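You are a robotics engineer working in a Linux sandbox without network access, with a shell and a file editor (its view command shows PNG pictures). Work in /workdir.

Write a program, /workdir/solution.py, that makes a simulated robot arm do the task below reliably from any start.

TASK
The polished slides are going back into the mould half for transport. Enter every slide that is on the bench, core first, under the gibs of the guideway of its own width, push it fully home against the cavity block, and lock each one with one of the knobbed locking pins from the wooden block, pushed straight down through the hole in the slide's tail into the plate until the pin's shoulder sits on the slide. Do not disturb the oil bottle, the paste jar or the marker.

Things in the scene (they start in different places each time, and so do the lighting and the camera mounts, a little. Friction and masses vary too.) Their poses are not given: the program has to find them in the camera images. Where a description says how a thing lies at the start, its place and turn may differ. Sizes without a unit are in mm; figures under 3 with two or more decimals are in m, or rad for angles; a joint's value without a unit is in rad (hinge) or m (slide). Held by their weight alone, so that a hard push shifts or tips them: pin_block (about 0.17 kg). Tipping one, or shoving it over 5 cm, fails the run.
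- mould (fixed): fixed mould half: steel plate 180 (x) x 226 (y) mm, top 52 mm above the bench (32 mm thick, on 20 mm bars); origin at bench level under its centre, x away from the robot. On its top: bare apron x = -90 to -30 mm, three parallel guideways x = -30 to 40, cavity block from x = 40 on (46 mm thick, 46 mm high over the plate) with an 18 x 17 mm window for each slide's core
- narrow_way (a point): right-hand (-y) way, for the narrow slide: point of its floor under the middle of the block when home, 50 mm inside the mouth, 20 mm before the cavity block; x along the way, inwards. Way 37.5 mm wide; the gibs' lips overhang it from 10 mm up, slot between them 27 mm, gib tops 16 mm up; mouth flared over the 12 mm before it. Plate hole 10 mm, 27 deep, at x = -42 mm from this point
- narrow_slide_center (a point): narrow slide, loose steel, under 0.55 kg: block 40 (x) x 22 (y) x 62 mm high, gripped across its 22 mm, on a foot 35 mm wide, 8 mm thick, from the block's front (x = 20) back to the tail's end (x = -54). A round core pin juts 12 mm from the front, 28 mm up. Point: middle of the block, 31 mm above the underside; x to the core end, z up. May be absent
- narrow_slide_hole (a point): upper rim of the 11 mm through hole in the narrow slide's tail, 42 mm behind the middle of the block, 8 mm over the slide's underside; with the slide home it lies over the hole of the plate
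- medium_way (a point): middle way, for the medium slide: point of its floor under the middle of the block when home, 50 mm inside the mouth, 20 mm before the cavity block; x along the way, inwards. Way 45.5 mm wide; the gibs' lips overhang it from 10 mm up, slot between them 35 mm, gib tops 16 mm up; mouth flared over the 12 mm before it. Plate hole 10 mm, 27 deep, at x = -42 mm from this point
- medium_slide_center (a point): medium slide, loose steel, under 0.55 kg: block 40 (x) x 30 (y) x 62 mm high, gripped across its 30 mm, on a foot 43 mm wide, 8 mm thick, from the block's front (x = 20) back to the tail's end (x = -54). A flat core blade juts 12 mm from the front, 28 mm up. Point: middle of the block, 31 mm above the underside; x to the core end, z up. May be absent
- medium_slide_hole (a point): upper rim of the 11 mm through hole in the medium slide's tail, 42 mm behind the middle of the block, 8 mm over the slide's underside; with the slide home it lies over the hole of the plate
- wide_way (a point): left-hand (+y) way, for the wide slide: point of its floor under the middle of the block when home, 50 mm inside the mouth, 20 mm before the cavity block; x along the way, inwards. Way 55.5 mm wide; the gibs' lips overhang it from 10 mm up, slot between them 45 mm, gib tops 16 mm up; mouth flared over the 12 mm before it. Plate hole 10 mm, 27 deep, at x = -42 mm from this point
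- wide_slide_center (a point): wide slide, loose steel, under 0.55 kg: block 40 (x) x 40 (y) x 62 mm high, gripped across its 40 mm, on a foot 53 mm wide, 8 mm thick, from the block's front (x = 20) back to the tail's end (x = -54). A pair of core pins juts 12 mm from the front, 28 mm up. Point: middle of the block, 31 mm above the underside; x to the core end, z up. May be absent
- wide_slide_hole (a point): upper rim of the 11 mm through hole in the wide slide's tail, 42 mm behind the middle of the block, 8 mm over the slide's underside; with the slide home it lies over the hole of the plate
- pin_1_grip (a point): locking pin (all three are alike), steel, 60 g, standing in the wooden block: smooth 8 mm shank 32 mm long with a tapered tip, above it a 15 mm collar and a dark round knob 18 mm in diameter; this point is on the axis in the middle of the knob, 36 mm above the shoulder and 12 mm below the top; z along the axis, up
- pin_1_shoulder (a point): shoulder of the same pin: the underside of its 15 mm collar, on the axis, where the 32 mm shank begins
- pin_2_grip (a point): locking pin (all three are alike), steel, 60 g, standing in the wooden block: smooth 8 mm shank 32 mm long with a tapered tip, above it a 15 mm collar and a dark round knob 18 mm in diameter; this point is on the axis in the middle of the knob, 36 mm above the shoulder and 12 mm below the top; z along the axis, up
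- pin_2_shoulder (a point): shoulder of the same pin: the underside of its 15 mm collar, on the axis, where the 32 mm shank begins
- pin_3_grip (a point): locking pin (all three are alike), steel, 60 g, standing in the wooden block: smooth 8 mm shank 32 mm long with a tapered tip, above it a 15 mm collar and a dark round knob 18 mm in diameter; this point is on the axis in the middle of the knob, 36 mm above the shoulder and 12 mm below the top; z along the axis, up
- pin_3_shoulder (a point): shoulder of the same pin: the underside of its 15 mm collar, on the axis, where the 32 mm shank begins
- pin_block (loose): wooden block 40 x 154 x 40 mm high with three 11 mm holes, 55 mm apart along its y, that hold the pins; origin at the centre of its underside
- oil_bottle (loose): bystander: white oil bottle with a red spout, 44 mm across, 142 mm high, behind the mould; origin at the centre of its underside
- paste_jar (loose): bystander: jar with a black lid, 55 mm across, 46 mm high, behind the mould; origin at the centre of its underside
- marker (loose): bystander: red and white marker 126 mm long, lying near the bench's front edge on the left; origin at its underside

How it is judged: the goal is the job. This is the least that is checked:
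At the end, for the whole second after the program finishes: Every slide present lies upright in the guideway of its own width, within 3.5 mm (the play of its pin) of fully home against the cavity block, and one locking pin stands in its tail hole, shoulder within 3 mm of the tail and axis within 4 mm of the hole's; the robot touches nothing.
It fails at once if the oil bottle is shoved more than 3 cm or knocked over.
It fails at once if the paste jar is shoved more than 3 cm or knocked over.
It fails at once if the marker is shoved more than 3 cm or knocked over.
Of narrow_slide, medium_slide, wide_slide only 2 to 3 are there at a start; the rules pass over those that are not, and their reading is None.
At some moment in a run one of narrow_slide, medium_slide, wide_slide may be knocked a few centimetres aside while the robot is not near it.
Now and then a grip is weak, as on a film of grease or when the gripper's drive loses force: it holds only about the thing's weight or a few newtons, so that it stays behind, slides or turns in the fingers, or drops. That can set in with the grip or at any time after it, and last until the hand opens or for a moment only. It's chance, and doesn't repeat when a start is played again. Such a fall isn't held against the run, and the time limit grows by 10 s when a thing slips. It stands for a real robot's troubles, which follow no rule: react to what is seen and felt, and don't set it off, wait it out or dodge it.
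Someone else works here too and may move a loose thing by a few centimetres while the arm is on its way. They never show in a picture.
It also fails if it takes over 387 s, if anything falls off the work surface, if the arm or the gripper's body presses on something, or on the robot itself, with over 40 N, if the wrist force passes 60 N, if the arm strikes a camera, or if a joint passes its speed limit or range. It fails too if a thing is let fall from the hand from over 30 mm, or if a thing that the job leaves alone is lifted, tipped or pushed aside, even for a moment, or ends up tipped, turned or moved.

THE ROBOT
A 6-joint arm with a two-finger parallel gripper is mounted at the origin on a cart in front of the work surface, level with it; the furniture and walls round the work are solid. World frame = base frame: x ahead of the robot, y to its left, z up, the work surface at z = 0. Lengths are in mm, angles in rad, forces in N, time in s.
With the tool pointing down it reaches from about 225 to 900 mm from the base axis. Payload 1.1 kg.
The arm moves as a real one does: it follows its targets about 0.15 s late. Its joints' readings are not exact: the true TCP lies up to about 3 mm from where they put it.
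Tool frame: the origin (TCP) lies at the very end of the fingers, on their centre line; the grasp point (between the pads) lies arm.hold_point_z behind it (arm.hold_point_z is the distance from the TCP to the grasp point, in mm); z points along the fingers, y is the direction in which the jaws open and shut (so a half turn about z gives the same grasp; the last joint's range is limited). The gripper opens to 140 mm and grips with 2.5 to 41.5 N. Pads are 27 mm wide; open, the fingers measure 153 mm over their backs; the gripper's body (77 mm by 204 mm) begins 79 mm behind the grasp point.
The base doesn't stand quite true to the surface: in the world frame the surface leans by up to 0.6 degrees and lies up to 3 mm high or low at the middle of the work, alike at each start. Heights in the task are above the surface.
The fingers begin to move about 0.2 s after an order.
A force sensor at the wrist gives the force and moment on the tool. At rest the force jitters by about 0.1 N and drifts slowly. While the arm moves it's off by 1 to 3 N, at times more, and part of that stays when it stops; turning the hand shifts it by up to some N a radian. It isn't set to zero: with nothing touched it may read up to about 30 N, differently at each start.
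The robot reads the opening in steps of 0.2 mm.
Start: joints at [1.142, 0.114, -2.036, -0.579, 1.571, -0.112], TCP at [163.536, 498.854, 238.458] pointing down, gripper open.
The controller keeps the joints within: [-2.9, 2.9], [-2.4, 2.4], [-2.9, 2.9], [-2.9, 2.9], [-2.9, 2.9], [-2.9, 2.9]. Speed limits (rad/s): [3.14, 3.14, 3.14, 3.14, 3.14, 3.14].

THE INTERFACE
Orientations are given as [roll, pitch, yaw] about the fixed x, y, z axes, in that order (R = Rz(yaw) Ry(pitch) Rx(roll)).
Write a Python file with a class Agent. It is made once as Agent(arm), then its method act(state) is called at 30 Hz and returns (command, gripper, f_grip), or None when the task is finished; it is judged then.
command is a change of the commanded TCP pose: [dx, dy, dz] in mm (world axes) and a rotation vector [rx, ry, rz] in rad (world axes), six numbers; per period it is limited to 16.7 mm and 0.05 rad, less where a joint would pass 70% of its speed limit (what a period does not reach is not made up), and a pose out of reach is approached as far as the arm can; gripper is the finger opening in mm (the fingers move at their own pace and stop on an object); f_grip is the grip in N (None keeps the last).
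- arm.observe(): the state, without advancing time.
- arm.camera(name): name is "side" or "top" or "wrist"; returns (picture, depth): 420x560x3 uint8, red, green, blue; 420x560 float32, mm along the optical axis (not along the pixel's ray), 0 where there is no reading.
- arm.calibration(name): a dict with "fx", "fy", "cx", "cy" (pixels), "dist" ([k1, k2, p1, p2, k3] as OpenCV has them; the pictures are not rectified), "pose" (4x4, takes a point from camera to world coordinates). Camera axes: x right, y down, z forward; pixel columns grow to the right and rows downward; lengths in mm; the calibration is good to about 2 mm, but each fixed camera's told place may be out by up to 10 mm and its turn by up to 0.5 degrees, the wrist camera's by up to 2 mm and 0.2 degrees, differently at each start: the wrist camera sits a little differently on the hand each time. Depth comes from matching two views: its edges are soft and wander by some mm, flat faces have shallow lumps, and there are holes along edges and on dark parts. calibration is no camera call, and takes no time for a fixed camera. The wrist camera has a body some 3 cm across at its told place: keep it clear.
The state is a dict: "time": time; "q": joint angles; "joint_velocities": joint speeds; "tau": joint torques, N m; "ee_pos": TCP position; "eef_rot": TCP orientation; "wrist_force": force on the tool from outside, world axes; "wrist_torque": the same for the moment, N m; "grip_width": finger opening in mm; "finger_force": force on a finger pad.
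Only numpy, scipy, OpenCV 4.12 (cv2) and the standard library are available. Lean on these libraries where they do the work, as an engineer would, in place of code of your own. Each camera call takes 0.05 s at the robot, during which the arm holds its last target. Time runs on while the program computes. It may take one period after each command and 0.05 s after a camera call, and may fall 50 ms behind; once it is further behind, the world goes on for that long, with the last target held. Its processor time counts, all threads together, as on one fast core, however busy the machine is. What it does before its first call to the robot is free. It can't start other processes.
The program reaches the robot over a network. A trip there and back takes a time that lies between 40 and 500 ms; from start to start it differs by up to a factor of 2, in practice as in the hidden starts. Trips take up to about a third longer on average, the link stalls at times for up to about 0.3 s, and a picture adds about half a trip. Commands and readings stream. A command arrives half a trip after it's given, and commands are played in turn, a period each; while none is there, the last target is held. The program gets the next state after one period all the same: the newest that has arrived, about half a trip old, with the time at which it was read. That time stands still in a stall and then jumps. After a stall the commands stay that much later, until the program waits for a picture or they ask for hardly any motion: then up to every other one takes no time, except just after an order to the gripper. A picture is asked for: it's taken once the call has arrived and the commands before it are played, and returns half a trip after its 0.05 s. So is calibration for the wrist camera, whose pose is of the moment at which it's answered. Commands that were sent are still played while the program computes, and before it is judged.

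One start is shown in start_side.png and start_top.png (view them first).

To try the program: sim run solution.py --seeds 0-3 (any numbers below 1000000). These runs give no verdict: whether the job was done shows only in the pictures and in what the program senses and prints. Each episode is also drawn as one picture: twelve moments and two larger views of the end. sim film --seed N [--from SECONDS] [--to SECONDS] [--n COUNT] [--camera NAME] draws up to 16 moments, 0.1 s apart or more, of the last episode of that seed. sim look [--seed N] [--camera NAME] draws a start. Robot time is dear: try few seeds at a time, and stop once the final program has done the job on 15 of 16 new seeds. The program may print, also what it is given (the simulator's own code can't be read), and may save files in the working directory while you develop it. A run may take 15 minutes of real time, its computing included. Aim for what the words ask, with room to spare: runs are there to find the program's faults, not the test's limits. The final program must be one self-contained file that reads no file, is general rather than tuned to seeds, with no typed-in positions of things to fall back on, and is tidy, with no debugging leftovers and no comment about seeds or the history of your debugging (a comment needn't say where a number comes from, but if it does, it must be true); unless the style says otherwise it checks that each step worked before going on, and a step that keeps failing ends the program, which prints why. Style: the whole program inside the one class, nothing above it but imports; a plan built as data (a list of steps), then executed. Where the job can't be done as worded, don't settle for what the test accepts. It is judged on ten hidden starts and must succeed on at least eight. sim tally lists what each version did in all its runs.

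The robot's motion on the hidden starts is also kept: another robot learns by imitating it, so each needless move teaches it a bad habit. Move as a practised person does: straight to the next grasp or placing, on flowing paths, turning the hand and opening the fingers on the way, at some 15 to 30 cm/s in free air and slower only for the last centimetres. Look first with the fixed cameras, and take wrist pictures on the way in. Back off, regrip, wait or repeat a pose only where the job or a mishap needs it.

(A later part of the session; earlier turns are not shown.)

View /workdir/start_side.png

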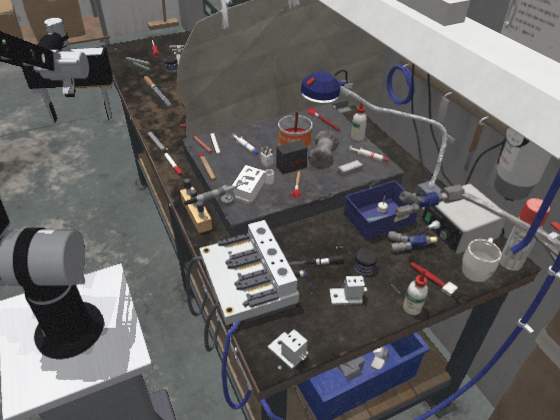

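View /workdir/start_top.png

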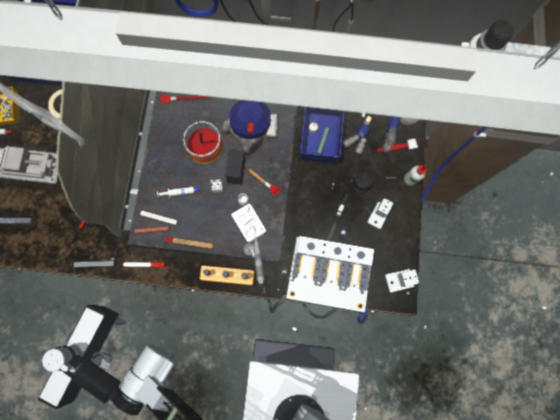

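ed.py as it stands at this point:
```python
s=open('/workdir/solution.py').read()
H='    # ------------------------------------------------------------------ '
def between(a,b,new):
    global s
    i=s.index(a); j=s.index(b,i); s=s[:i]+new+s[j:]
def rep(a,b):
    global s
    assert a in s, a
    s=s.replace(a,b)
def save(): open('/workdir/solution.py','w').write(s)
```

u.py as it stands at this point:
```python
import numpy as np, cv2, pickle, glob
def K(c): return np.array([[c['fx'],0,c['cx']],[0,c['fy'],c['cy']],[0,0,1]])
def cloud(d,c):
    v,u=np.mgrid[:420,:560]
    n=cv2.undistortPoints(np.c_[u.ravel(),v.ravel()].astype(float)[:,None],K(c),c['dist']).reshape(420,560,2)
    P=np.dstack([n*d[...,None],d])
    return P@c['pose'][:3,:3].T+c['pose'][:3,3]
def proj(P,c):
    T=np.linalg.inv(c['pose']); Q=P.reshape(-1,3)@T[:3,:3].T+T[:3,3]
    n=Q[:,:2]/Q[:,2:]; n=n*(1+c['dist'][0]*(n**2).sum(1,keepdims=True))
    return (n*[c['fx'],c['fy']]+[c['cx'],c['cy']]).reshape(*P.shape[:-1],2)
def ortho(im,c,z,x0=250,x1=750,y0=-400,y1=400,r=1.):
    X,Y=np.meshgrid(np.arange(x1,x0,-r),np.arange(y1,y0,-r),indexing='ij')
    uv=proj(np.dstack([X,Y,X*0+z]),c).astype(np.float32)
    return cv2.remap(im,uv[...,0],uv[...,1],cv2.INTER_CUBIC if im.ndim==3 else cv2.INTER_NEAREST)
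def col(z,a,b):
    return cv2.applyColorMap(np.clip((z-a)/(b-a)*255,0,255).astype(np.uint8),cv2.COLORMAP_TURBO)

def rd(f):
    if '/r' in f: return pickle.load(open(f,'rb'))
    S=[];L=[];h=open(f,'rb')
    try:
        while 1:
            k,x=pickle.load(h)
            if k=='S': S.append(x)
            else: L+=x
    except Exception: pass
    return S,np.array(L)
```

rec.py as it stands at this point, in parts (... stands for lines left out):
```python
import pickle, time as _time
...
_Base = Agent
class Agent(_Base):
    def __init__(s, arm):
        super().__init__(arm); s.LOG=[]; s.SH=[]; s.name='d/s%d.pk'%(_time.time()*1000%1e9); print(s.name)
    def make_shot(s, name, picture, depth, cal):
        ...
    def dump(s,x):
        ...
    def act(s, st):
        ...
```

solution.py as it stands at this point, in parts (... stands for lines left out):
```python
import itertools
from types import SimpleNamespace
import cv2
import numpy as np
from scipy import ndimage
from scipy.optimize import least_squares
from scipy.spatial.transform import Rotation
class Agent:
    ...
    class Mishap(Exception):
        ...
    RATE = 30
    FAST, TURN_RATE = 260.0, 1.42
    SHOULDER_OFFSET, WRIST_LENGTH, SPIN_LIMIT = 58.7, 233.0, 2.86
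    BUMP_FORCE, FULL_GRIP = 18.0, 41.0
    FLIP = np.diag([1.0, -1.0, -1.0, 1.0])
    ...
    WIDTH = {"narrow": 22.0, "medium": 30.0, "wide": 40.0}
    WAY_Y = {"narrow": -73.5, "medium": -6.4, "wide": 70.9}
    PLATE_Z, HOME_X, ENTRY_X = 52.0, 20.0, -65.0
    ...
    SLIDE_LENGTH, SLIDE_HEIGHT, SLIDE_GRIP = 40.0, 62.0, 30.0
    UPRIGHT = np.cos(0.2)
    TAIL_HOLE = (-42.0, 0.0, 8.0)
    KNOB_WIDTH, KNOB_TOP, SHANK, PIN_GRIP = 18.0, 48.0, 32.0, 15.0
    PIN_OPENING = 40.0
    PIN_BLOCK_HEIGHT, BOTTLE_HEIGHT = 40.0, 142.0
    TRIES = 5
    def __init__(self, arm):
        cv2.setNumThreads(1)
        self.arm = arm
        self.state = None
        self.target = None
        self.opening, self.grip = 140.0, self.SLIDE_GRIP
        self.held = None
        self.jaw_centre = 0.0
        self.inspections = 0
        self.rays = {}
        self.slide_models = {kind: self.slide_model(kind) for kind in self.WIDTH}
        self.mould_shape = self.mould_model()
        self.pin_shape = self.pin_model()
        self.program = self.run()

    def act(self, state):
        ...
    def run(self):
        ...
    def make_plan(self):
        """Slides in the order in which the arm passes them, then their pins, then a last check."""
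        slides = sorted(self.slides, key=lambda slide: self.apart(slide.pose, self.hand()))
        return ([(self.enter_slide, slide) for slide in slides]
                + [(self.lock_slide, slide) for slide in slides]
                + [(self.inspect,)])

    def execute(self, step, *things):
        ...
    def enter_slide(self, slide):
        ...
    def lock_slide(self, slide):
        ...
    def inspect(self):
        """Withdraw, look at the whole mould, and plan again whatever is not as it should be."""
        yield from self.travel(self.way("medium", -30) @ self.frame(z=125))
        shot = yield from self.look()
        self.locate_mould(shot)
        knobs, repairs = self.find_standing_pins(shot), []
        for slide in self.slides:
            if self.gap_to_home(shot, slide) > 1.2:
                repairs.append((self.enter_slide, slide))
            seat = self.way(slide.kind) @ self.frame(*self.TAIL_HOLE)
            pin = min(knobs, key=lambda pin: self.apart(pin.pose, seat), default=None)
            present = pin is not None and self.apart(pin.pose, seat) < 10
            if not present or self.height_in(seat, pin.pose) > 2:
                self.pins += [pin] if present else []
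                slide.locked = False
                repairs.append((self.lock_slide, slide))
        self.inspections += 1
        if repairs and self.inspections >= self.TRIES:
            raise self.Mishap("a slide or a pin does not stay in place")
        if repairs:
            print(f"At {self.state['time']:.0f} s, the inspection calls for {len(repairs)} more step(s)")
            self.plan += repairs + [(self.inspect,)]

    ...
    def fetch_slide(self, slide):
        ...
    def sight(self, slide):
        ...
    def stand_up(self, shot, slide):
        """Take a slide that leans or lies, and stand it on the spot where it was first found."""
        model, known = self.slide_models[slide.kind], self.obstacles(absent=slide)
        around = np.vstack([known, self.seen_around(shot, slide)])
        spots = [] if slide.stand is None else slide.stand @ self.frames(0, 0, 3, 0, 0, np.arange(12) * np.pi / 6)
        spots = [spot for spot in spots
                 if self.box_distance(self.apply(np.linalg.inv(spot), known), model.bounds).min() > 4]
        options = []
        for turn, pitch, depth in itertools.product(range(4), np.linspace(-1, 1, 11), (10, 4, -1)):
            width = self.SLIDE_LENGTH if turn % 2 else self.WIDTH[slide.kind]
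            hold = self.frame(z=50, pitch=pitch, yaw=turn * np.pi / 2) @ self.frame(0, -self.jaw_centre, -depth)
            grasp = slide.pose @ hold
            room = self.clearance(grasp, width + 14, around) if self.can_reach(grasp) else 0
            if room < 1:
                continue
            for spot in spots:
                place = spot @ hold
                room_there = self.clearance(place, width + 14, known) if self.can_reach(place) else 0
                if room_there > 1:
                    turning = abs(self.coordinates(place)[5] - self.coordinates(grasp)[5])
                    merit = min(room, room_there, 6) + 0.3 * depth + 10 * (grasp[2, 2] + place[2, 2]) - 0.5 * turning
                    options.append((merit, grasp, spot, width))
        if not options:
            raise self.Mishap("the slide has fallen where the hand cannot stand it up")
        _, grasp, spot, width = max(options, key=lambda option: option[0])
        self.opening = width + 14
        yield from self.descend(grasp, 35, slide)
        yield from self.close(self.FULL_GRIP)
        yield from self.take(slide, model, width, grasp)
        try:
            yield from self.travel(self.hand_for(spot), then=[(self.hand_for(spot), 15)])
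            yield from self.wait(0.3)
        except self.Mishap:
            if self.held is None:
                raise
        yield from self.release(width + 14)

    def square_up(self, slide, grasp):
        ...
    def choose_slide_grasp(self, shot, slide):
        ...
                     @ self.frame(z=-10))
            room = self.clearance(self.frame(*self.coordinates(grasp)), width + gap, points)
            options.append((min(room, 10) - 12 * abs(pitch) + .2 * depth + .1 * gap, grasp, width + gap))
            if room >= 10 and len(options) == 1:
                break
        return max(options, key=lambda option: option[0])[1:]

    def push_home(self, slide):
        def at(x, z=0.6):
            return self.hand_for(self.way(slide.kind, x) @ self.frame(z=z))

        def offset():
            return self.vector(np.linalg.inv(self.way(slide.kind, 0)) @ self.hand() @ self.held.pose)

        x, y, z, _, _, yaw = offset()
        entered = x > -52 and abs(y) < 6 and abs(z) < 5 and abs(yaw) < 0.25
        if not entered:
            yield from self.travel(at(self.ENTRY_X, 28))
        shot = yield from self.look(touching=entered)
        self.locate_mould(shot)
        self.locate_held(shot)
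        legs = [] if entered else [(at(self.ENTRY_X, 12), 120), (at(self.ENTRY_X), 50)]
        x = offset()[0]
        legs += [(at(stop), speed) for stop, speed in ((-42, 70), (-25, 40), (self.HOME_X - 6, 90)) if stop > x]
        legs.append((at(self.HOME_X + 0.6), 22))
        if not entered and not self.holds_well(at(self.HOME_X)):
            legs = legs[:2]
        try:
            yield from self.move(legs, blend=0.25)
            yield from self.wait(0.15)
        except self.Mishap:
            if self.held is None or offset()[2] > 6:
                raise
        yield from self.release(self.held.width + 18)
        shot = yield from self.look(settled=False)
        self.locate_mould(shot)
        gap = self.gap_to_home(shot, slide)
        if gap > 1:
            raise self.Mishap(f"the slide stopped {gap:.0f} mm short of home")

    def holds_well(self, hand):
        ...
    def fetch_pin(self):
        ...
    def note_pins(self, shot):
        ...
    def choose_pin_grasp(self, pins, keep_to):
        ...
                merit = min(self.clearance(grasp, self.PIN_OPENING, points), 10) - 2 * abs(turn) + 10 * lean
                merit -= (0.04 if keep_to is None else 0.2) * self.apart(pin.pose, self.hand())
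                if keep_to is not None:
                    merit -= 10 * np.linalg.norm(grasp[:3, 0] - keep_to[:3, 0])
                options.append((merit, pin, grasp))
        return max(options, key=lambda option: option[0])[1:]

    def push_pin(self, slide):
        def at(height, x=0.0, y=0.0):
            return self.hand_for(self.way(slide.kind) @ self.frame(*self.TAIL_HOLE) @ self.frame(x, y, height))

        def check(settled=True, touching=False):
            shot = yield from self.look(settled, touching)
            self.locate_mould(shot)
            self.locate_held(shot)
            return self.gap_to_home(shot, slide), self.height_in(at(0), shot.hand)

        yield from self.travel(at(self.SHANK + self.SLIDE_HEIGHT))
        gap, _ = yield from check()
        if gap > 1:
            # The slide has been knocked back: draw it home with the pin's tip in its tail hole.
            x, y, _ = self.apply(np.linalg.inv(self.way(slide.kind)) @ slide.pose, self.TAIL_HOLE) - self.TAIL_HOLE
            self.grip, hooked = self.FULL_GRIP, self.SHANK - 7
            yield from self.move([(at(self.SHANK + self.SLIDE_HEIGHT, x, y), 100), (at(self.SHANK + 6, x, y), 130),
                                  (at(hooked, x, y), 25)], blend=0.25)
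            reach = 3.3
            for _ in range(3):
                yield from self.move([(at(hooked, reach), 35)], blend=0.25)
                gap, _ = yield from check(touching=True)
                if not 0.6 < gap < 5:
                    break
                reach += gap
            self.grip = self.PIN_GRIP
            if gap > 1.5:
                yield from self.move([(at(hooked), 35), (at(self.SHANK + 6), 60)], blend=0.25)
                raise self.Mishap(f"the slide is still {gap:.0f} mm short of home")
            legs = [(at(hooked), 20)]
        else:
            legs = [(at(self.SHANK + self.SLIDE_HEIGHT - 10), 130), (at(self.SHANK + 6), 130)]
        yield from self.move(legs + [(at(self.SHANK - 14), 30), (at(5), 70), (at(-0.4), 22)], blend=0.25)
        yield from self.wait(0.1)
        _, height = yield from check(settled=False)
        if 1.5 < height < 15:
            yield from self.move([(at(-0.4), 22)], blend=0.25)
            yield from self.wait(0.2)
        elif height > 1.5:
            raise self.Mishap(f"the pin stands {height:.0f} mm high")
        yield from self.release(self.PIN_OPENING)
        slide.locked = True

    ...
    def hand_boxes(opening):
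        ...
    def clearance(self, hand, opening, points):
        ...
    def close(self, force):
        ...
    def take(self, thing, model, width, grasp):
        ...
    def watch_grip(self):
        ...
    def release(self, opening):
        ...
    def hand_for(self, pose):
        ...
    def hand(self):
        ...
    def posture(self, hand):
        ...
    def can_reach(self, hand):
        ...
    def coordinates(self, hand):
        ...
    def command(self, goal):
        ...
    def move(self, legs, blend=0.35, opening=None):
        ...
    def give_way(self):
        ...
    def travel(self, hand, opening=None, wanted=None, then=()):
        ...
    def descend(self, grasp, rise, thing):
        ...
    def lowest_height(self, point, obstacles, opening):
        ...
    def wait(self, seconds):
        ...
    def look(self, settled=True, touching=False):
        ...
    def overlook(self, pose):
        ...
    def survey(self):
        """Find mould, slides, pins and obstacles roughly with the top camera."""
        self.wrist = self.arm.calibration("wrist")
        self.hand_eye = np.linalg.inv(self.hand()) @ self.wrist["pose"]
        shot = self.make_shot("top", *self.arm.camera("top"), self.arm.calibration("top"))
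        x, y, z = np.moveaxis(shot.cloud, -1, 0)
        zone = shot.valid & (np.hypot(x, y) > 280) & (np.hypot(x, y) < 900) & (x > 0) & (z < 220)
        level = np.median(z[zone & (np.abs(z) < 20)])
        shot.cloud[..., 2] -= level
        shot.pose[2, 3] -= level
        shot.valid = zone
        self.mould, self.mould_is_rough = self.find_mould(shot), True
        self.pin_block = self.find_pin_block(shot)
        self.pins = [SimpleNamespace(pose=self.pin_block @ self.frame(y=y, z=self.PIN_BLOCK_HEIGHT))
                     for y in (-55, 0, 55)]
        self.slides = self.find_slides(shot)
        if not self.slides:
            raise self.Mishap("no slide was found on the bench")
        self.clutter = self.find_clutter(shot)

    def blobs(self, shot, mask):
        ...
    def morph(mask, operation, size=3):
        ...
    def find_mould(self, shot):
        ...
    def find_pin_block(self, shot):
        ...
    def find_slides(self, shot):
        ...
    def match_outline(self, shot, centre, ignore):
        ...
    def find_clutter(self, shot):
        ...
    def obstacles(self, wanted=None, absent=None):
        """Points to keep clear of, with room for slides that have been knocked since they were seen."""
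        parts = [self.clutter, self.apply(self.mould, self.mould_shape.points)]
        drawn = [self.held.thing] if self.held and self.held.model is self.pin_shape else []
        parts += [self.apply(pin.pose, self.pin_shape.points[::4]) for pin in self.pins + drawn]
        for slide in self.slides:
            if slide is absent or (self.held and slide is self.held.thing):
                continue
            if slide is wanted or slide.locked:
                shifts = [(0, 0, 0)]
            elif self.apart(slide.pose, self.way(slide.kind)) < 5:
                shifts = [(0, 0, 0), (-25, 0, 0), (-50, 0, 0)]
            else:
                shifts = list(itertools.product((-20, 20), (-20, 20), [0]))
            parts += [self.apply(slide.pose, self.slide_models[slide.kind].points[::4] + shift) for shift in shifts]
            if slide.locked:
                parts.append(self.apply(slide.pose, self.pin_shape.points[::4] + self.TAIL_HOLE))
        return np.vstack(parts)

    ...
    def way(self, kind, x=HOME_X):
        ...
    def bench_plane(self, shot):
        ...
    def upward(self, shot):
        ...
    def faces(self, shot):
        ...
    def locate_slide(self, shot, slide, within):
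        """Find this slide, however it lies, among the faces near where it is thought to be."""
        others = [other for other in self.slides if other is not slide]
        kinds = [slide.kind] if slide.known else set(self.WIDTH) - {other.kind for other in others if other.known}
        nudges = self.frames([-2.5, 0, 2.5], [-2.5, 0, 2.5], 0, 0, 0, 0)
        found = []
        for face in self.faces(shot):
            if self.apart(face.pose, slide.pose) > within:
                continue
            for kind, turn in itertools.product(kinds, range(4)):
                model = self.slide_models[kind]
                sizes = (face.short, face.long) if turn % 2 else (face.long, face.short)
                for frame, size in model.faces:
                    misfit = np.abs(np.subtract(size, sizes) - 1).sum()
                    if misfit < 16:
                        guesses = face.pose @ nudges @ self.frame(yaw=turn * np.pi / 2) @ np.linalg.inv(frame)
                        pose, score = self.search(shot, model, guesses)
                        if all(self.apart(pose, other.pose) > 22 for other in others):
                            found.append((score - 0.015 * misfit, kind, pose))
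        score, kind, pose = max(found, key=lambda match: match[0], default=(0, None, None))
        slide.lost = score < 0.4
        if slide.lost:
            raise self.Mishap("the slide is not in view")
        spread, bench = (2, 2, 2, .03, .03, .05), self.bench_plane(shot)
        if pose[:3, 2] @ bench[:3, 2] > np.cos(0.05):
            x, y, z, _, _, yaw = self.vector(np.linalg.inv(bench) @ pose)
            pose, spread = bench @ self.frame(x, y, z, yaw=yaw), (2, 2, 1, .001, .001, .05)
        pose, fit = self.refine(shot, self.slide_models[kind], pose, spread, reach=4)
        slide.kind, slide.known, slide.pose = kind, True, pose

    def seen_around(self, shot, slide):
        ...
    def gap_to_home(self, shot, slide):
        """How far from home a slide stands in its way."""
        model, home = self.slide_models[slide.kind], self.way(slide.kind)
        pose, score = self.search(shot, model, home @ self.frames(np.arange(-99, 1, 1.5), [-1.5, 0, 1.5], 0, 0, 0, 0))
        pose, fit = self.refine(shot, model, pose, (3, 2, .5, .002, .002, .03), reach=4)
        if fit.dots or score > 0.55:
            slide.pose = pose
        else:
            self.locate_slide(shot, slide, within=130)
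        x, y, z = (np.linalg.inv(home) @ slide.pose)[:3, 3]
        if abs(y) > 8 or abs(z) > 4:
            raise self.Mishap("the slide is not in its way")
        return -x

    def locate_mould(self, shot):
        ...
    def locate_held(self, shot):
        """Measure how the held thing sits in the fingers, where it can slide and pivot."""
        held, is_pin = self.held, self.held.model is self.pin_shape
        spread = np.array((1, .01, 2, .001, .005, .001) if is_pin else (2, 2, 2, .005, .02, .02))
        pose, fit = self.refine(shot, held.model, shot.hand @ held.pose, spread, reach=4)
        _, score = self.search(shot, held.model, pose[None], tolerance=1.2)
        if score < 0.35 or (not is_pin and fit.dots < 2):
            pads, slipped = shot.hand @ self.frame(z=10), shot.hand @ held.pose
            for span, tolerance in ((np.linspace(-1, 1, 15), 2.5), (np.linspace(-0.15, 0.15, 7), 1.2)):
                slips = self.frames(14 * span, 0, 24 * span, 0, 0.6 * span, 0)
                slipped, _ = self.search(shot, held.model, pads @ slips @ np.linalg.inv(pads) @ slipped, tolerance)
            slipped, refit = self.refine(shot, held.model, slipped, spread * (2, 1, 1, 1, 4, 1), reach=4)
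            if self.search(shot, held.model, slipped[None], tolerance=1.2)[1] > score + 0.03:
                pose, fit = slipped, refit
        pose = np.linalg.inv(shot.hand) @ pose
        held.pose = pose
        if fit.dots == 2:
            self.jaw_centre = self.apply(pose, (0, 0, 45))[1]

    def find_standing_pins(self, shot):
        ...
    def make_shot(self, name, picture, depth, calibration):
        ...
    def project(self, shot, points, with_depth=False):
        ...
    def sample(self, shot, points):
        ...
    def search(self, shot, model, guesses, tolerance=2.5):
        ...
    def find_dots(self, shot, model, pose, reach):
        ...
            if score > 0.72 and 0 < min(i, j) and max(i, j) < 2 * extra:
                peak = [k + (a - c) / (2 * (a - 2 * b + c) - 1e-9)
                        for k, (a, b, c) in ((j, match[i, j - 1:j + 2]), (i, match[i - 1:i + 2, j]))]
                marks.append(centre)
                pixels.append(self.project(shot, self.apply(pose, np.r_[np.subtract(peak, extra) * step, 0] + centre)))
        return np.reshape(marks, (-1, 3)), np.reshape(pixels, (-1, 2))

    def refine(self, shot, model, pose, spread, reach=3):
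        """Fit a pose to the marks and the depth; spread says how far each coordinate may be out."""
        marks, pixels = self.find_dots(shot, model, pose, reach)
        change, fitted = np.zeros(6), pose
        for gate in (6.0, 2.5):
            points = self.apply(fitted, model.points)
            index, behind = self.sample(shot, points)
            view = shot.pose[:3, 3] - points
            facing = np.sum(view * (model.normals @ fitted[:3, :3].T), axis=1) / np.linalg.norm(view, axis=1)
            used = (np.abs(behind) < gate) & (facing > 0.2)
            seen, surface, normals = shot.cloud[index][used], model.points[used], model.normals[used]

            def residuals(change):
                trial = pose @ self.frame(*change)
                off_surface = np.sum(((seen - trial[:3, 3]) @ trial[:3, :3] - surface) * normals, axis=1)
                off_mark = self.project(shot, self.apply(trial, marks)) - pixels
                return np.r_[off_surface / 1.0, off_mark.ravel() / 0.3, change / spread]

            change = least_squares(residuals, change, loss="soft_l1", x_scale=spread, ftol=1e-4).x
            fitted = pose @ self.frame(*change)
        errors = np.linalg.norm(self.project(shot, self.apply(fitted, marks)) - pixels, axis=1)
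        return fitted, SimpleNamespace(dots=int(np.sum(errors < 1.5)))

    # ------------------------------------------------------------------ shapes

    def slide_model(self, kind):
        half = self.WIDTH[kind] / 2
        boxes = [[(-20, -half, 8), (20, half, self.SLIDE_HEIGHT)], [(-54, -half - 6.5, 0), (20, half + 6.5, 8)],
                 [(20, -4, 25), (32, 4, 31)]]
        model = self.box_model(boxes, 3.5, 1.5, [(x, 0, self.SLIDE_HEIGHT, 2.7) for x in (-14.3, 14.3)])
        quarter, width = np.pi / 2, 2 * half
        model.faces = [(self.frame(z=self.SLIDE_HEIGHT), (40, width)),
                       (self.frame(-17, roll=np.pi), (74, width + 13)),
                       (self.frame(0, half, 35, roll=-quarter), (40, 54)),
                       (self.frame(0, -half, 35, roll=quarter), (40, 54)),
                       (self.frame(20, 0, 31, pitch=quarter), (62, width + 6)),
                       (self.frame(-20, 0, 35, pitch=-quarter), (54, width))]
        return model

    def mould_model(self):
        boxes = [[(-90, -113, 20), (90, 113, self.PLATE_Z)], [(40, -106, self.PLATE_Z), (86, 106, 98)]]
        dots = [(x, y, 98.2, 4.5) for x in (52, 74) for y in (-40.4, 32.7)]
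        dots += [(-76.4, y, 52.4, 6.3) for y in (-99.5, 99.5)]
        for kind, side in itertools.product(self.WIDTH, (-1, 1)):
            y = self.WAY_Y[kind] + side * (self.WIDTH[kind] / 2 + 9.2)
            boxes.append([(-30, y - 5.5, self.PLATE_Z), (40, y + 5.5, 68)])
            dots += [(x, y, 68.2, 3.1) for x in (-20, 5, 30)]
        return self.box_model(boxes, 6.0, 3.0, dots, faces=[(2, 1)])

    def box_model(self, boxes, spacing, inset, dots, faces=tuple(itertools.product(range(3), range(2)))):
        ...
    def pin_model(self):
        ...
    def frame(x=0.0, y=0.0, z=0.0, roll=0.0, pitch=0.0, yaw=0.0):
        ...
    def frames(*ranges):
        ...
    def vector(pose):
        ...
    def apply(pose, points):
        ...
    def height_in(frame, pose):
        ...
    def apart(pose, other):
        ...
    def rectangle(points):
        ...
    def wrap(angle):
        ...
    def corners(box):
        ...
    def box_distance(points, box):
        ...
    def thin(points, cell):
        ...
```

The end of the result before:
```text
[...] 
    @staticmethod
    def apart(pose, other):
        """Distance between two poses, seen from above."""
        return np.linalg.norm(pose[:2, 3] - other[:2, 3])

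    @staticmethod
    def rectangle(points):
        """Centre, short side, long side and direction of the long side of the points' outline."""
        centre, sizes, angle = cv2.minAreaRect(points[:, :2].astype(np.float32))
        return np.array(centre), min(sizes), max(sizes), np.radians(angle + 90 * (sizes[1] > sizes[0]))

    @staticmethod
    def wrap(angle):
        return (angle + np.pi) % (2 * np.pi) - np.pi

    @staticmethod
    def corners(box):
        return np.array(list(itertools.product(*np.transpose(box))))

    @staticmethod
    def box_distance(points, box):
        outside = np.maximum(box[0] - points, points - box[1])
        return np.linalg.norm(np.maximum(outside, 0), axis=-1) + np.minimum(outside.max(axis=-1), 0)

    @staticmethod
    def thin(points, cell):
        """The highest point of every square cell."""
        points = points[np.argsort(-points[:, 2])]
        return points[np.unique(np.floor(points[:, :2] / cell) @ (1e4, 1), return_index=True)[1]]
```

```bash
cd /workdir; cp debug_version.py solution.py; python3 - <<'E'
from ed import *
rep('''        yield from self.travel(at(self.SHANK + self.SLIDE_HEIGHT))
''','''        # A slide that could not be seen may have been knocked so far back that the hand hid it.
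        yield from self.travel(at(self.SHANK + self.SLIDE_HEIGHT, x=-65.0 if slide.lost else 0.0))
''')
rep("legs = [(at(self.SHANK + self.SLIDE_HEIGHT - 10), 130)","legs = [(at(self.SHANK + self.SLIDE_HEIGHT), 130)")
rep('''            slide.pose = pose
        else:''','''            slide.pose, slide.lost = pose, False
        else:''')
rep("return fitted, SimpleNamespace(dots=int(np.sum(errors < 1.5)))","return fitted, int(np.sum(errors < 1.5))")
rep('''"""Fit a pose to the marks and the depth; spread says how far each coordinate may be out."""''','''"""Fit a pose to the marks and the depth; return it and the number of marks that agree.

        Spread says how far each coordinate may be out, reach how far from its place a mark is sought.
        """''')
rep("spread, reach=3):","spread, reach=4):")
import re,ed
s=ed.s.replace(", reach=4)\n",")\n").replace("fit.dots","dots").replace("pose, fit =","pose, dots =").replace("slipped, refit","slipped, slipped_dots").replace(", fit)  # DEBUG",", dots)  # DEBUG").replace("off_surface / 1.0","off_surface"); ed.s=s
rep('''        pose, dots = self.refine(shot, self.slide_models[kind], pose, spread)''','''        pose, _ = self.refine(shot, self.slide_models[kind], pose, spread)''')
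rep("@ pose).round(3), dots)  # DEBUG\n        slide.kind","@ pose).round(3))  # DEBUG\n        slide.kind")
rep('''        pose = np.linalg.inv(shot.hand) @ pose
        print("held", self.vector(held.pose).round(3), self.vector(pose).round(3), dots)  # DEBUG
        held.pose = pose
        if dots == 2:
            self.jaw_centre = self.apply(pose, (0, 0, 45))[1]''','''        print("held", self.vector(held.pose).round(3), self.vector(np.linalg.inv(shot.hand) @ pose).round(3), dots)  # DEBUG
        held.pose = np.linalg.inv(shot.hand) @ pose
        if dots == 2:
            self.jaw_centre = self.apply(held.pose, (0, 0, 45))[1]''')
rep("Slides in the order in which the arm passes them, then","The slides, nearest first, then")
between("        self.state = None\n","        self.slide_models =",'''        self.state = None
        self.target = None  # The commanded hand pose: x, y, z, roll, pitch, yaw.
        self.opening, self.grip = 140.0, self.SLIDE_GRIP
        self.held = None
        self.wrist, self.hand_eye, self.rays = None, None, {}
        self.jaw_centre = 0.0  # The y in the hand frame at which the wrist camera sees the jaws meet.
        self.mould, self.mould_is_rough, self.pin_block = None, True, None
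        self.slides, self.pins, self.clutter = [], [], None
        self.plan, self.inspections = [], 0
''')
rep("self.mould, self.mould_is_rough = self.find_mould(shot), True","self.mould = self.find_mould(shot)")
between("        for slide in self.slides:\n            if self.gap_to_home","        self.inspections += 1",'''        for slide in self.slides:
            gap = self.gap_to_home(shot, slide)
            seat = self.way(slide.kind) @ self.frame(*self.TAIL_HOLE)
            pin = next((pin for pin in knobs if self.apart(pin.pose, seat) < 10), None)
            height = self.height_in(seat, pin.pose) if pin else np.inf
            print(f"The {slide.kind} slide is {gap:.1f} mm from home, its pin {height:.1f} mm from its seat.")
            if gap > 1.2:
                repairs.append((self.enter_slide, slide))
            if height > 2:
                self.pins += [pin] if pin else []
                slide.locked = False
                repairs.append((self.lock_slide, slide))
''')
rep('''            print(f"At {self.state['time']:.0f} s, the inspection calls for {len(repairs)} more step(s)")
''','')
rep('''            legs = legs[:2]
''','''            legs = legs[:2]  # Only stand it on the apron; the next try takes a fresh grip.
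''')
rep('''        except self.Mishap:
            if self.held is None or offset()[2] > 6:''','''        except self.Mishap:
            # A slide that jams on the plate can be let go and looked at; one in the air is kept.
            if self.held is None or offset()[2] > 6:''')
rep('''    def mould_model(self):
''','''    def mould_model(self):
        """Plate, cavity block and gibs; the dots are dark screw heads and bushes: x, y, z, radius."""
''')
rep('''    def slide_model(self, kind):
''','''    def slide_model(self, kind):
        """Block, foot and core, the two screw heads on top, and each face with its size."""
''')
rep('''    def push_home(self, slide):
''','''    def push_home(self, slide):
        """Lower the held slide to the apron, run it in under the gibs, let go and check that it is home."""
''')
rep('''    def push_pin(self, slide):
''','''    def push_pin(self, slide):
        """Push the held pin down through the tail hole, after making sure that the slide is home."""
''')
save()
E
cp solution.py debug_version.py; grep -v '# DEBUG' debug_version.py > solution.py; python3 -c "import solution"; grep -n "def refine" solution.py; awk 'length>120{print FILENAME": "FNR}' solution.py
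sed -i "s/_time.time()\*1000%1e9/_time.time()*1e6%1e12/" rec.py
cat > hook4.py <<'E'

_B2=Agent
class Agent(_B2):
    n=0; slack=False; ins=False; once=True
    def push_home(s,slide):
        s.n+=1
        if s.n==1:
            s.HOME_X=-10.
            try: yield from super().push_home(slide)
            finally: s.HOME_X=20.
        elif s.n==3: s.slack=True; print('HOOK slack'); yield from s.wait(.45); yield from super().push_home(slide)
        elif s.n==4:
            s.HOME_X=-57.
            try: yield from s.short(slide)
            except s.Mishap as e: print('HOOK',e)
            s.HOME_X=20.; slide.pose=s.way(slide.kind)
        else: yield from super().push_home(slide)
    def short(s,slide):
        mv=s.move
        def m(legs,**k):
            if k.get('blend')==.25: legs=legs[:2]+legs[-1:]
            return mv(legs,**k)
        s.move=m
        try: yield from super().push_home(slide)
        finally: s.move=mv
    def inspect(s):
        s.ins=True; yield from super().inspect()
    def gap_to_home(s,shot,slide):
        g=super().gap_to_home(shot,slide)
        if s.ins and s.once: s.once=False; return 2.
        return g
    def act(s,st):
        r=super().act(st)
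        if s.slack and not s.held: s.slack=False
        if r is not None and s.slack: return r[0],r[1],2.5
        return r
E
cat debug_version.py rec.py hook4.py > dev4.py
sim run dev4.py --seeds 24,18 > h4.log 2>&1; grep -vE "^    (knob)" h4.log | sed 's/mould \[.*//' | cut -c1-200
```

```text
903:    def refine(self, shot, model, pose, spread, reach=4):
seed 24: ran (90.23 s, 2.82 s of it while the program computed)
  peaks (forces smoothed over 0.04 s; joint_speed as a share of its limit): {'wrist_N': 7.31, 'joint_speed': 0.64}; upsets: ['narrow_slide was moved 35 mm at 8.1 s', 'medium_slide knocked at 34.5 s']
  printed:
    d/s220387701422.pk
    [0] 0.0 [1] 4.7 [(0.48, 'medium'), (0.51, 'medium'), (0.58, 'narrow'), (0.69, 'medium')] slide medium [13.088  1.438 -4.153  0.007  0.005 -0.023]
    grasp 31.1 closed 30.0 30.012 29.782885015010834
    [2] 9.4 
    score 0.52 held [  0.   0. -34.   0.   0.   0.] [ -0.538   2.059 -33.744  -0.001   0.001   0.013] 2
    [3] 12.2 
    gap medium [-29.935  -0.152  -0.074  -0.      0.001   0.005] 0.67 2
    At 12 s, enter_slide: the slide stopped 30 mm short of home
    [4] 13.9 [(0.19, 'medium'), (0.41, 'medium'), (0.41, 'medium'), (0.7, 'medium')] slide medium [-0.345  0.342  0.054  0.    -0.001 -0.003]
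    grasp 17.1 closed 30.0 29.848 29.996155500411987
    [5] 16.2 
    score 0.5 held [  0.      2.085 -34.     -0.      0.      0.   ] [ -0.573   1.883 -34.817  -0.003   0.006   0.002] 2
    [6] 17.9 
    gap medium [0.219 0.389 0.025 0.    0.    0.001] 0.65 2
    [7] 20.7 [(0.1, 'narrow'), (0.2, 'narrow'), (0.23, 'narrow'), (0.64, 'narrow')] slide narrow [ 21.736 -26.167  -1.279   0.003   0.007  -0.016]
    [8] 22.2 [(-0.1, 'narrow'), (0.47, 'narrow'), (0.48, 'narrow'), (0.71, 'narrow')] slide narrow [-0.359  0.189  0.063  0.001  0.001 -0.002]
    grasp 32.4 closed 22.0 21.812 29.971060752868652
    HOOK slack
    At 25 s, enter_slide: the grip went slack
    [9] 26.5 [(-0.11, 'narrow'), (0.47, 'narrow'), (0.48, 'narrow'), (0.71, 'narrow')] slide narrow [ 0.216  0.594  0.543  0.001 -0.001  0.001]
    grasp 32.5 closed 22.0 21.812 29.92820978164673
    [10] 31.0 
    score 0.5 held [  0.      2.033 -34.      0.      0.     -0.   ] [ -0.035   2.086 -37.329   0.     -0.001   0.002] 2
    [11] 32.9 
    gap narrow [-76.052   0.253  -0.047  -0.     -0.     -0.001] 0.61 2
    HOOK the slide stopped 76 mm short of home
    [12] 35.3 [(-0.14, 'wide'), (-0.11, 'wide'), (-0.03, 'wide'), (0.69, 'wide')] slide wide [-2.731  0.784 -0.975  0.007 -0.007  0.072]
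    grasp 32.2 closed 40.0 39.852 29.989076256752014
    [13] 40.2 
    score 0.48 held [  0.      2.077 -34.      0.      0.      0.   ] [ -0.096   2.105 -33.786   0.      0.001   0.002] 2
    [14] 43.2 
    gap wide [ 0.052  0.188 -0.196 -0.     0.    -0.001] 0.59 2
    pin grasp [391.72 294.3   64.54   0.01  -0.     0.  ] 24.3
    [15] 45.9 knob [391.5 290.5  36.1] 15.3 16.5 0.68
    pin grasp [391.43 288.19  65.05   0.01  -0.     0.  ] 19.6
    closed 18.0 17.548000000000002 14.988386034965515
    [16] 50.8 
    score 0.51 held [  0.      2.093 -29.      0.      0.     -0.   ] [ -0.292   2.092 -28.61    0.     -0.005   0.   ] 0
    gap medium [ 0.234 -1.19  -0.217 -0.001  0.001 -0.   ] 0.72 2
    [17] 53.3 
    score 0.61 held [ -0.292   2.092 -28.61    0.     -0.005   0.   ] [ -0.219   2.092 -28.526   0.     -0.006   0.   ] 0
    gap medium [ 0.308 -1.082 -0.228  0.     0.    -0.   ] 0.61 2
    pin grasp [389.1  234.76  64.84   0.01   0.01  -1.05] 17.7
    [18] 56.2 knob [391.9 178.   35.9] 15.3 15.5 0.87
    pin grasp [389.33 230.84  64.87   0.01   0.01  -1.05] 15.0
    closed 18.0 17.548000000000002 15.000098794698715
    [19] 61.1 
    score 0.57 held [  0.      2.093 -29.      0.      0.     -0.   ] [  0.249   2.093 -28.792   0.     -0.011   0.   ] 0
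    gap narrow [-76.275   0.     -0.058   0.      0.     -0.001] 0.37 0
    [(0.06, 'narrow'), (0.07, 'narrow'), (0.16, 'narrow'), (0.16, 'narrow')] At 61 s, lock_slide: the slide is not in view
    [20] 62.6 
    score 0.62 held [  0.249   2.093 -28.792   0.     -0.011   0.   ] [  0.198   2.093 -28.647   0.     -0.011   0.   ] 0
    gap narrow [-76.118   0.245  -0.136  -0.      0.     -0.002] 0.77 2
    [21] 67.3 
    score 0.56 held [  0.198   2.093 -28.647   0.     -0.011   0.   ] [ -0.011   2.092 -28.772   0.     -0.008   0.   ] 0
    gap narrow [-0.131 -0.749 -0.064  0.     0.    -0.025] 0.62 2
    [22] 69.0 
    score 0.61 held [ -0.011   2.092 -28.772   0.     -0.008   0.   ] [  0.126   2.092 -28.735   0.     -0.007   0.   ] 0
    gap narrow [-0.105 -0.648 -0.135 -0.     0.001 -0.025] 0.54 2
    pin grasp [390.33 174.92  65.18   0.01  -0.29  -1.31] 9.6
    [23] 71.9 knob [449.  183.1  14.3] 14.6 14.9 0.55
    pin grasp [389.04 173.91  65.76   0.01  -0.29  -1.31] 9.7
    closed 18.0 17.548000000000002 15.000023245811462
    [24] 77.3 
    score 0.74 held [-10.934   2.093 -27.347  -0.      0.3     0.   ] [-11.032   2.093 -27.664  -0.      0.3    -0.   ] 0
    gap wide [ 0.213  0.208 -0.201 -0.001  0.001 -0.001] 0.71 2
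    [25] 79.8 
    score 0.75 held [-11.032   2.093 -27.664  -0.      0.3    -0.   ] [-11.017   2.093 -27.615  -0.      0.299   0.   ] 0
    gap wide [ 0.249  0.212 -0.133 -0.001  0.    -0.004] 0.72 2
    [26] 81.9 
    gap narrow [-0.092 -0.651 -0.09   0.     0.001 -0.023] 0.62 2
    The narrow slide is 2.0 mm from home, its pin -0.2 mm from its seat.
    gap medium [ 0.265 -1.154 -0.114 -0.     0.001 -0.001] 0.67 2
    The medium slide is -0.3 mm from home, its pin -0.2 mm from its seat.
    gap wide [ 0.19   0.084 -0.006 -0.001  0.     0.004] 0.67 2
    The wide slide is -0.2 mm from home, its pin -0.2 mm from its seat.
    [27] 83.6 [(-0.05, 'narrow'), (-0.0, 'narrow'), (0.54, 'narrow'), (0.56, 'narrow')] slide narrow [-0.103  0.25  -0.242  0.     0.002 -0.003]
    grasp 8.8 closed 22.0 21.812 29.99996066093445
    [28] 85.8 
    score 0.44 held [  0.      2.093 -34.     -0.      0.     -0.   ] [  0.266   2.053 -33.878  -0.     -0.008   0.   ] 2
    [29] 86.9 
    gap narrow [-0.12  -0.216  0.003 -0.     0.    -0.009] 0.5 2
    [30] 88.7 
    gap narrow [ 0.193 -0.633 -0.151  0.     0.    -0.002] 0.64 2
    The narrow slide is -0.2 mm from home, its pin -0.2 mm from its seat.
    gap medium [ 0.284 -1.175 -0.17  -0.     0.001 -0.001] 0.68 2
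    The medium slide is -0.3 mm from home, its pin -0.2 mm from its seat.
    gap wide [ 0.117  0.165 -0.065 -0.     0.001  0.003] 0.68 2
    The wide slide is -0.1 mm from home, its pin -0.3 mm from its seat.
    All slides are home and locked.
seed 18: ran (73.4 s, 2.14 s of it while the program computed)
  peaks (forces smoothed over 0.04 s; joint_speed as a share of its limit): {'wrist_N': 11.75, 'joint_speed': 0.53}; upsets: ['narrow_slide was moved 35 mm at 3.5 s', 'narrow_slide knocked at 32.0 s']
  printed:
    d/s220387607025.pk
    [0] 0.0 [1] 4.7 [(0.2, 'medium'), (0.46, 'narrow'), (0.49, 'narrow'), (0.72, 'narrow')] slide narrow [26.489  1.288 -1.461  0.006 -0.003 -0.045]
    grasp 32.3 closed 22.0 21.812 29.9998077750206
    At 7 s, enter_slide: the grip went slack
    [2] 8.7 [(-0.09, 'narrow'), (0.5, 'narrow'), (0.51, 'narrow'), (0.73, 'narrow')] slide narrow [ 0.227  0.155  0.719  0.001 -0.004 -0.003]
    grasp 32.6 closed 22.0 21.812 29.990075826644897
    [3] 13.2 
    score 0.49 held [ -0.  -0. -34.  -0.   0.  -0.] [ -0.603   0.14  -35.455  -0.001   0.004  -0.002] 2
    [4] 16.3 
    gap narrow [ 0.142 -0.547 -0.235  0.     0.     0.003] 0.5 2
    [5] 19.6 [(-0.07, 'wide'), (0.42, 'medium'), (0.43, 'medium'), (0.7, 'medium')] slide medium [-4.478  1.13  -1.15  -0.005 -0.004  0.009]
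    grasp 26.7 closed 30.0 29.848 29.98614639043808
    HOOK slack
    At 22 s, enter_slide: the grip went slack
    [6] 24.0 [(-0.07, 'medium'), (0.43, 'medium'), (0.44, 'medium'), (0.73, 'medium')] slide medium [-0.32  -0.029  0.503 -0.     0.001 -0.002]
    grasp 25.9 closed 30.0 29.848 29.998904764652252
    [7] 28.9 
    score 0.48 held [  0.     0.18 -34.    -0.     0.    -0.  ] [  0.679   0.053 -35.469  -0.002  -0.001  -0.001] 2
    [8] 30.9 
    gap medium [-74.165   0.141  -0.248  -0.      0.      0.001] 0.73 2
    HOOK the slide stopped 74 mm short of home
    pin grasp [394.48 229.1   67.42   0.     0.01  -1.17] 22.2
    [9] 33.4 knob [437.4 168.8  96.7] 15.4 18.0 0.67
    pin grasp [390.97 226.07  67.45   0.     0.01  -1.17] 20.8
    closed 18.0 17.548000000000002 14.996015578508377
    [10] 38.2 
    score 0.6 held [  0.      0.138 -29.      0.      0.     -0.   ] [  0.487   0.139 -28.692  -0.      0.     -0.   ] 0
    gap narrow [-2.446 -0.806 -0.209 -0.     0.     0.001] 0.56 2
    [11] 40.7 
    score 0.56 held [  0.487   0.139 -28.692  -0.      0.     -0.   ] [  0.194   0.139 -28.749   0.      0.004  -0.   ] 0
    gap narrow [-0.186 -0.866 -0.228 -0.     0.001 -0.018] 0.61 2
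    [12] 42.3 
    score 0.68 held [  0.194   0.139 -28.749   0.      0.004  -0.   ] [  0.342   0.139 -28.624  -0.      0.003  -0.   ] 0
    gap narrow [ 0.038 -0.759 -0.213  0.     0.001 -0.011] 0.57 2
    pin grasp [390.36 280.61  67.72   0.01  -0.    -0.12] 16.9
    [13] 45.6 knob [389.4 280.6  38.6] 15.3 15.9 0.69
    pin grasp [389.3  280.27  67.62   0.01  -0.    -0.12] 16.8
    closed 18.0 17.548000000000002 14.998082667589188
    [14] 50.3 
    score 0.63 held [  0.      0.138 -29.      0.      0.     -0.   ] [  0.062   0.138 -29.019   0.     -0.      0.   ] 0
    gap medium [-74.263   0.001  -0.661   0.      0.001   0.002] 0.4 0
    [(0.5, 'medium'), (0.56, 'medium'), (0.66, 'medium'), (0.68, 'medium')] slide medium [-0.867  3.635  1.233  3.138 -0.003 -0.001]
    [15] 52.8 
    score 0.65 held [  0.062   0.138 -29.019   0.     -0.      0.   ] [  0.259   0.138 -28.885   0.      0.      0.   ] 0
    gap medium [-80.141  -0.007  -0.031  -0.      0.      0.011] 0.36 2
    At 54 s, lock_slide: the slide is still 80 mm short of home
    [16] 55.0 
    score 0.62 held [  0.259   0.138 -28.885   0.      0.      0.   ] [  0.087   0.138 -28.956   0.      0.001   0.   ] 0
    gap medium [-79.912   0.     -0.327   0.      0.001   0.002] 0.3 0
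    [(0.25, 'medium'), (0.25, 'medium'), (0.26, 'medium'), (0.27, 'medium')] At 55 s, lock_slide: the slide is not in view
    [17] 56.6 
    score 0.63 held [  0.087   0.138 -28.956   0.      0.001   0.   ] [  0.078   0.138 -28.782   0.     -0.001   0.   ] 0
    gap medium [-80.305   0.027  -0.251  -0.      0.001   0.009] 0.67 2
    [18] 61.4 
    score 0.57 held [  0.078   0.138 -28.782   0.     -0.001   0.   ] [ -0.008   0.138 -28.771   0.      0.004   0.   ] 0
    gap medium [-0.473  0.744 -0.258 -0.     0.     0.024] 0.69 2
    [19] 63.0 
    score 0.66 held [ -0.008   0.138 -28.771   0.      0.004   0.   ] [  0.075   0.138 -28.832   0.      0.002   0.   ] 0
    gap medium [-0.357  0.746 -0.12  -0.     0.001  0.027] 0.65 2
    [20] 65.0 
    gap medium [-0.361  0.773 -0.114 -0.     0.001  0.027] 0.72 2
    The medium slide is 2.0 mm from home, its pin -0.2 mm from its seat.
    gap narrow [ 0.028 -0.585 -0.1    0.001  0.001 -0.012] 0.69 2
    The narrow slide is -0.0 mm from home, its pin -0.4 mm from its seat.
    [21] 66.7 [(-1.18, 'medium'), (-0.96, 'medium'), (0.57, 'medium'), (0.62, 'medium')] slide medium [-0.27   0.358 -1.095  0.001  0.002  0.002]
    grasp 8.5 closed 30.0 29.848 29.99674826860428
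    [22] 69.0 
    score 0.49 held [  0.      0.138 -34.      0.      0.      0.   ] [  0.354   0.024 -33.884  -0.002  -0.005  -0.002] 2
    [23] 70.1 
    gap medium [ 0.301  0.137 -0.077 -0.001 -0.    -0.001] 0.62 2
    [24] 71.9 
    gap medium [ 0.076  0.214 -0.046 -0.     0.001 -0.001] 0.68 2
    The medium slide is -0.1 mm from home, its pin -0.2 mm from its seat.
    gap narrow [-0.064 -0.575 -0.135  0.001  0.002 -0.013] 0.66 2
    The narrow slide is 0.1 mm from home, its pin -0.3 mm from its seat.
    All slides are home and locked.
seed 18 drawn, picture: /workdir/pics/film_49_18.png
seed 24 drawn, picture: /workdir/pics/film_49_24.png
2 run
```

```bash
cd /workdir; python3 - <<'E'
from u import *
np.set_printoptions(linewidth=200,suppress=True,precision=2)
S,L=rd('d/s220387701422.pk'); k=(L[:,0]>26)&(L[:,0]<29.2); print(np.c_[L[k][:,[0,3,9]],L[k][:,10:13]-L[k][0,10:13],L[k][:,13:16]][::2])
E
```

```text
[[ 26.02  91.35  89.07   0.     0.     0.    38.05  64.     0.  ]
 [ 26.08  91.35  90.29   0.31  -0.83  -0.55  38.05  64.     0.  ]
 [ 26.16  90.97  90.32   0.21  -0.4   -0.82  38.21  46.     0.  ]
 [ 26.71  90.12  91.24   0.46  -0.32  -0.9   63.96  46.     0.  ]
 [ 26.77  87.21  91.29   0.42  -0.59  -1.28  63.96  46.     0.  ]
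 [ 26.84  81.69  91.31   0.29  -0.53  -1.13  63.96  46.     0.  ]
 [ 26.9   74.12  91.33   0.39  -0.68  -1.17  63.96  46.     0.  ]
 [ 26.96  65.8   91.33   0.15  -0.5   -1.07  63.96  46.     0.  ]
 [ 27.04  57.9   91.26   0.22  -0.26  -1.09  63.96  46.     0.  ]
 [ 27.11  50.71  90.57   0.44   0.39  -1.25  59.2   46.     0.  ]
 [ 27.17  43.89  87.91  -0.18  -0.63  -0.39  50.51  46.     0.  ]
 [ 27.24  37.83  81.22   0.7    0.06  -0.24  46.9   46.     0.  ]
 [ 27.3   33.22  74.54   1.14   0.16  -0.43  46.25  46.     0.  ]
 [ 27.37  30.41  66.48  -0.43  -0.94  -0.83  46.08  46.     0.  ]
 [ 27.43  29.19  58.63  -0.84   0.59  -1.08  46.08  46.     0.  ]
 [ 27.51  28.89  50.42  -0.47  -0.65  -0.77  46.08  46.     0.  ]
 [ 27.57  28.88  44.54  -0.57  -0.11  -1.15  45.92  46.     0.  ]
 [ 27.64  28.88  38.06  -0.08  -0.34  -0.93  45.92   0.     0.  ]
 [ 27.71  28.88  33.92   1.01  -0.09  -1.99  45.92   0.     0.  ]
 [ 27.77  28.88  31.36   0.6   -0.73  -0.95  45.92   0.     0.  ]
 [ 27.82  28.88  30.47   0.15  -0.6   -0.74  45.92   0.     0.  ]
 [ 27.9   28.88  29.83  -0.23  -0.47  -0.58  45.92   0.     0.  ]
 [ 27.98  28.88  29.81   0.21  -0.78  -0.97  45.92   0.     0.  ]
 [ 28.02  28.88  29.83   0.11  -0.52  -0.82  45.92   0.     0.  ]
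 [ 28.1   28.88  29.77   0.2   -0.41  -0.79  43.46   0.     0.  ]
 [ 28.18  28.88  29.64   0.07  -0.41  -0.88  30.83   0.     0.  ]
 [ 28.23  28.88  29.53   1.    -0.05  -2.82  21.81   0.    29.91]
 [ 28.31  28.88  29.52   0.08   0.21   0.58  21.81   0.    29.93]
 [ 28.38  29.1   29.52  -0.16   0.17   0.99  21.81   0.    29.93]
 [ 28.44  30.57  29.52  -0.27   0.28   1.55  21.81   0.    29.93]
 [ 28.5   34.55  29.51  -0.36   0.11   1.65  21.81   0.    29.93]
 [ 28.57  41.58  29.51  -0.43   0.1    2.25  21.81   0.    29.93]
 [ 28.63  51.11  29.52  -0.43   0.36   2.47  21.81   0.    29.93]
 [ 28.71  61.86  29.5   -0.74  -1.2    0.28  21.81   0.    29.97]
 [ 28.77  72.53  29.52   0.19  -0.67  -2.72  21.98   0.    23.38]
 [ 28.84  82.23  30.57   0.37   0.42  -3.96  21.98   0.    22.88]
 [ 28.91  90.27  34.64  -0.35   0.09  -3.95  21.81   0.    30.  ]
 [ 28.98  96.17  41.88   0.29  -0.94  -4.63  21.81   0.    30.  ]
 [ 29.04 100.01  51.27   0.35  -0.13  -3.23  21.81   0.    30.  ]
 [ 29.11 102.53  61.69   0.52   0.02  -4.1   21.81   0.    30.  ]
 [ 29.12 104.55  64.34  -0.18  -0.    -4.76  21.81   0.    30.  ]]
```

```bash
cd /workdir; cp debug_version.py solution.py; python3 - <<'E'
from ed import *
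rep('''        else:
            self.locate_slide(shot, slide, within=130)
        x, y, z = (np.linalg.inv(home) @ slide.pose)[:3, 3]
        if abs(y) > 8 or abs(z) > 4:
''','''        elif slide.lost:
            self.locate_slide(shot, slide, within=130)
        else:
            slide.lost = True
            raise self.Mishap("the slide is not in view")
        x, y, z, roll, pitch, yaw = self.vector(np.linalg.inv(home) @ slide.pose)
        if abs(y) > 8 or abs(z) > 4 or np.linalg.norm((roll, pitch, yaw)) > 0.35:
''')
save()
E
cp solution.py debug_version.py; grep -v '# DEBUG' debug_version.py > solution.py; grep -n print solution.py; time sim run solution.py --seeds 100-107 2>&1 | tee f1.log
```

```text
79:            print("All slides are home and locked.")
81:            print("Stopped:", mishap)
97:                print(f"At {self.state['time']:.0f} s, {reason}")
121:            print(f"The {slide.kind} slide is {gap:.1f} mm from home, its pin {height:.1f} mm from its seat.")
seed 100: ran (49.39 s, 1.27 s of it while the program computed)
  peaks (forces smoothed over 0.04 s; joint_speed as a share of its limit): {'wrist_N': 5.68, 'joint_speed': 0.56}; upsets: ['wide_slide knocked at 15.1 s']
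  printed:
    The narrow slide is -0.1 mm from home, its pin -0.3 mm from its seat.
    The wide slide is -0.1 mm from home, its pin -0.4 mm from its seat.
    All slides are home and locked.
seed 101: ran (51.75 s, 1.4 s of it while the program computed)
  peaks (forces smoothed over 0.04 s; joint_speed as a share of its limit): {'wrist_N': 5.56, 'joint_speed': 0.43}; upsets: ['narrow_slide knocked at 29.4 s']
  printed:
    The narrow slide is 0.1 mm from home, its pin -0.2 mm from its seat.
    The wide slide is -0.1 mm from home, its pin -0.1 mm from its seat.
    All slides are home and locked.
seed 102: ran (84.03 s, 2.16 s of it while the program computed)
  peaks (forces smoothed over 0.04 s; joint_speed as a share of its limit): {'wrist_N': 7.43, 'joint_speed': 0.56}; upsets: ['narrow_slide was moved 26 mm at 3.2 s', 'medium_slide knocked at 10.5 s']
  printed:
    At 37 s, enter_slide: it slipped out of the fingers
    The medium slide is -0.1 mm from home, its pin -0.2 mm from its seat.
    The narrow slide is -0.2 mm from home, its pin -0.3 mm from its seat.
    The wide slide is -0.2 mm from home, its pin -0.3 mm from its seat.
    All slides are home and locked.
seed 103: ran (53.79 s, 1.37 s of it while the program computed)
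  peaks (forces smoothed over 0.04 s; joint_speed as a share of its limit): {'wrist_N': 3.77, 'joint_speed': 0.53}; upsets: ['narrow_slide was moved 18 mm at 3.9 s', 'medium_slide knocked at 29.4 s']
  printed:
    At 18 s, enter_slide: the grip went slack
    The medium slide is -0.2 mm from home, its pin -0.2 mm from its seat.
    The narrow slide is 0.0 mm from home, its pin -0.2 mm from its seat.
    All slides are home and locked.
seed 104: ran (57.84 s, 1.22 s of it while the program computed)
  peaks (forces smoothed over 0.04 s; joint_speed as a share of its limit): {'wrist_N': 4.67, 'joint_speed': 0.56}; upsets: ['medium_slide knocked at 34.8 s']
  printed:
    At 21 s, enter_slide: it slipped out of the fingers
    The medium slide is -0.3 mm from home, its pin -0.3 mm from its seat.
    The wide slide is -0.3 mm from home, its pin -0.2 mm from its seat.
    All slides are home and locked.
seed 105: ran (72.18 s, 1.6 s of it while the program computed)
  peaks (forces smoothed over 0.04 s; joint_speed as a share of its limit): {'wrist_N': 5.75, 'joint_speed': 0.58}; upsets: ['narrow_slide was moved 29 mm at 3.5 s', 'medium_slide knocked at 28.2 s']
  printed:
    The medium slide is -0.1 mm from home, its pin -0.1 mm from its seat.
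    The narrow slide is -0.3 mm from home, its pin -0.3 mm from its seat.
    The wide slide is -0.5 mm from home, its pin -0.3 mm from its seat.
    All slides are home and locked.
seed 106: ran (51.75 s, 1.26 s of it while the program computed)
  peaks (forces smoothed over 0.04 s; joint_speed as a share of its limit): {'wrist_N': 5.11, 'joint_speed': 0.54}; upsets: ['medium_slide knocked at 43.6 s']
  printed:
    The medium slide is -0.1 mm from home, its pin -0.5 mm from its seat.
    The wide slide is 0.4 mm from home, its pin -0.5 mm from its seat.
    All slides are home and locked.
seed 107: ran (43.79 s, 1.01 s of it while the program computed)
  peaks (forces smoothed over 0.04 s; joint_speed as a share of its limit): {'wrist_N': 5.05, 'joint_speed': 0.66}
  printed:
    The narrow slide is -0.1 mm from home, its pin -0.4 mm from its seat.
    The wide slide is -0.2 mm from home, its pin -0.2 mm from its seat.
    All slides are home and locked.
seed 100 drawn, picture: /workdir/pics/film_57_100.png
seed 101 drawn, picture: /workdir/pics/film_57_101.png
seed 102 drawn, picture: /workdir/pics/film_57_102.png
seed 103 drawn, picture: /workdir/pics/film_57_103.png
seed 104 drawn, picture: /workdir/pics/film_57_104.png
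seed 105 drawn, picture: /workdir/pics/film_57_105.png
seed 106 drawn, picture: /workdir/pics/film_57_106.png
seed 107 drawn, picture: /workdir/pics/film_57_107.png
8 run

real	8m57.977s
user	0m0.036s
sys	0m0.027s
```

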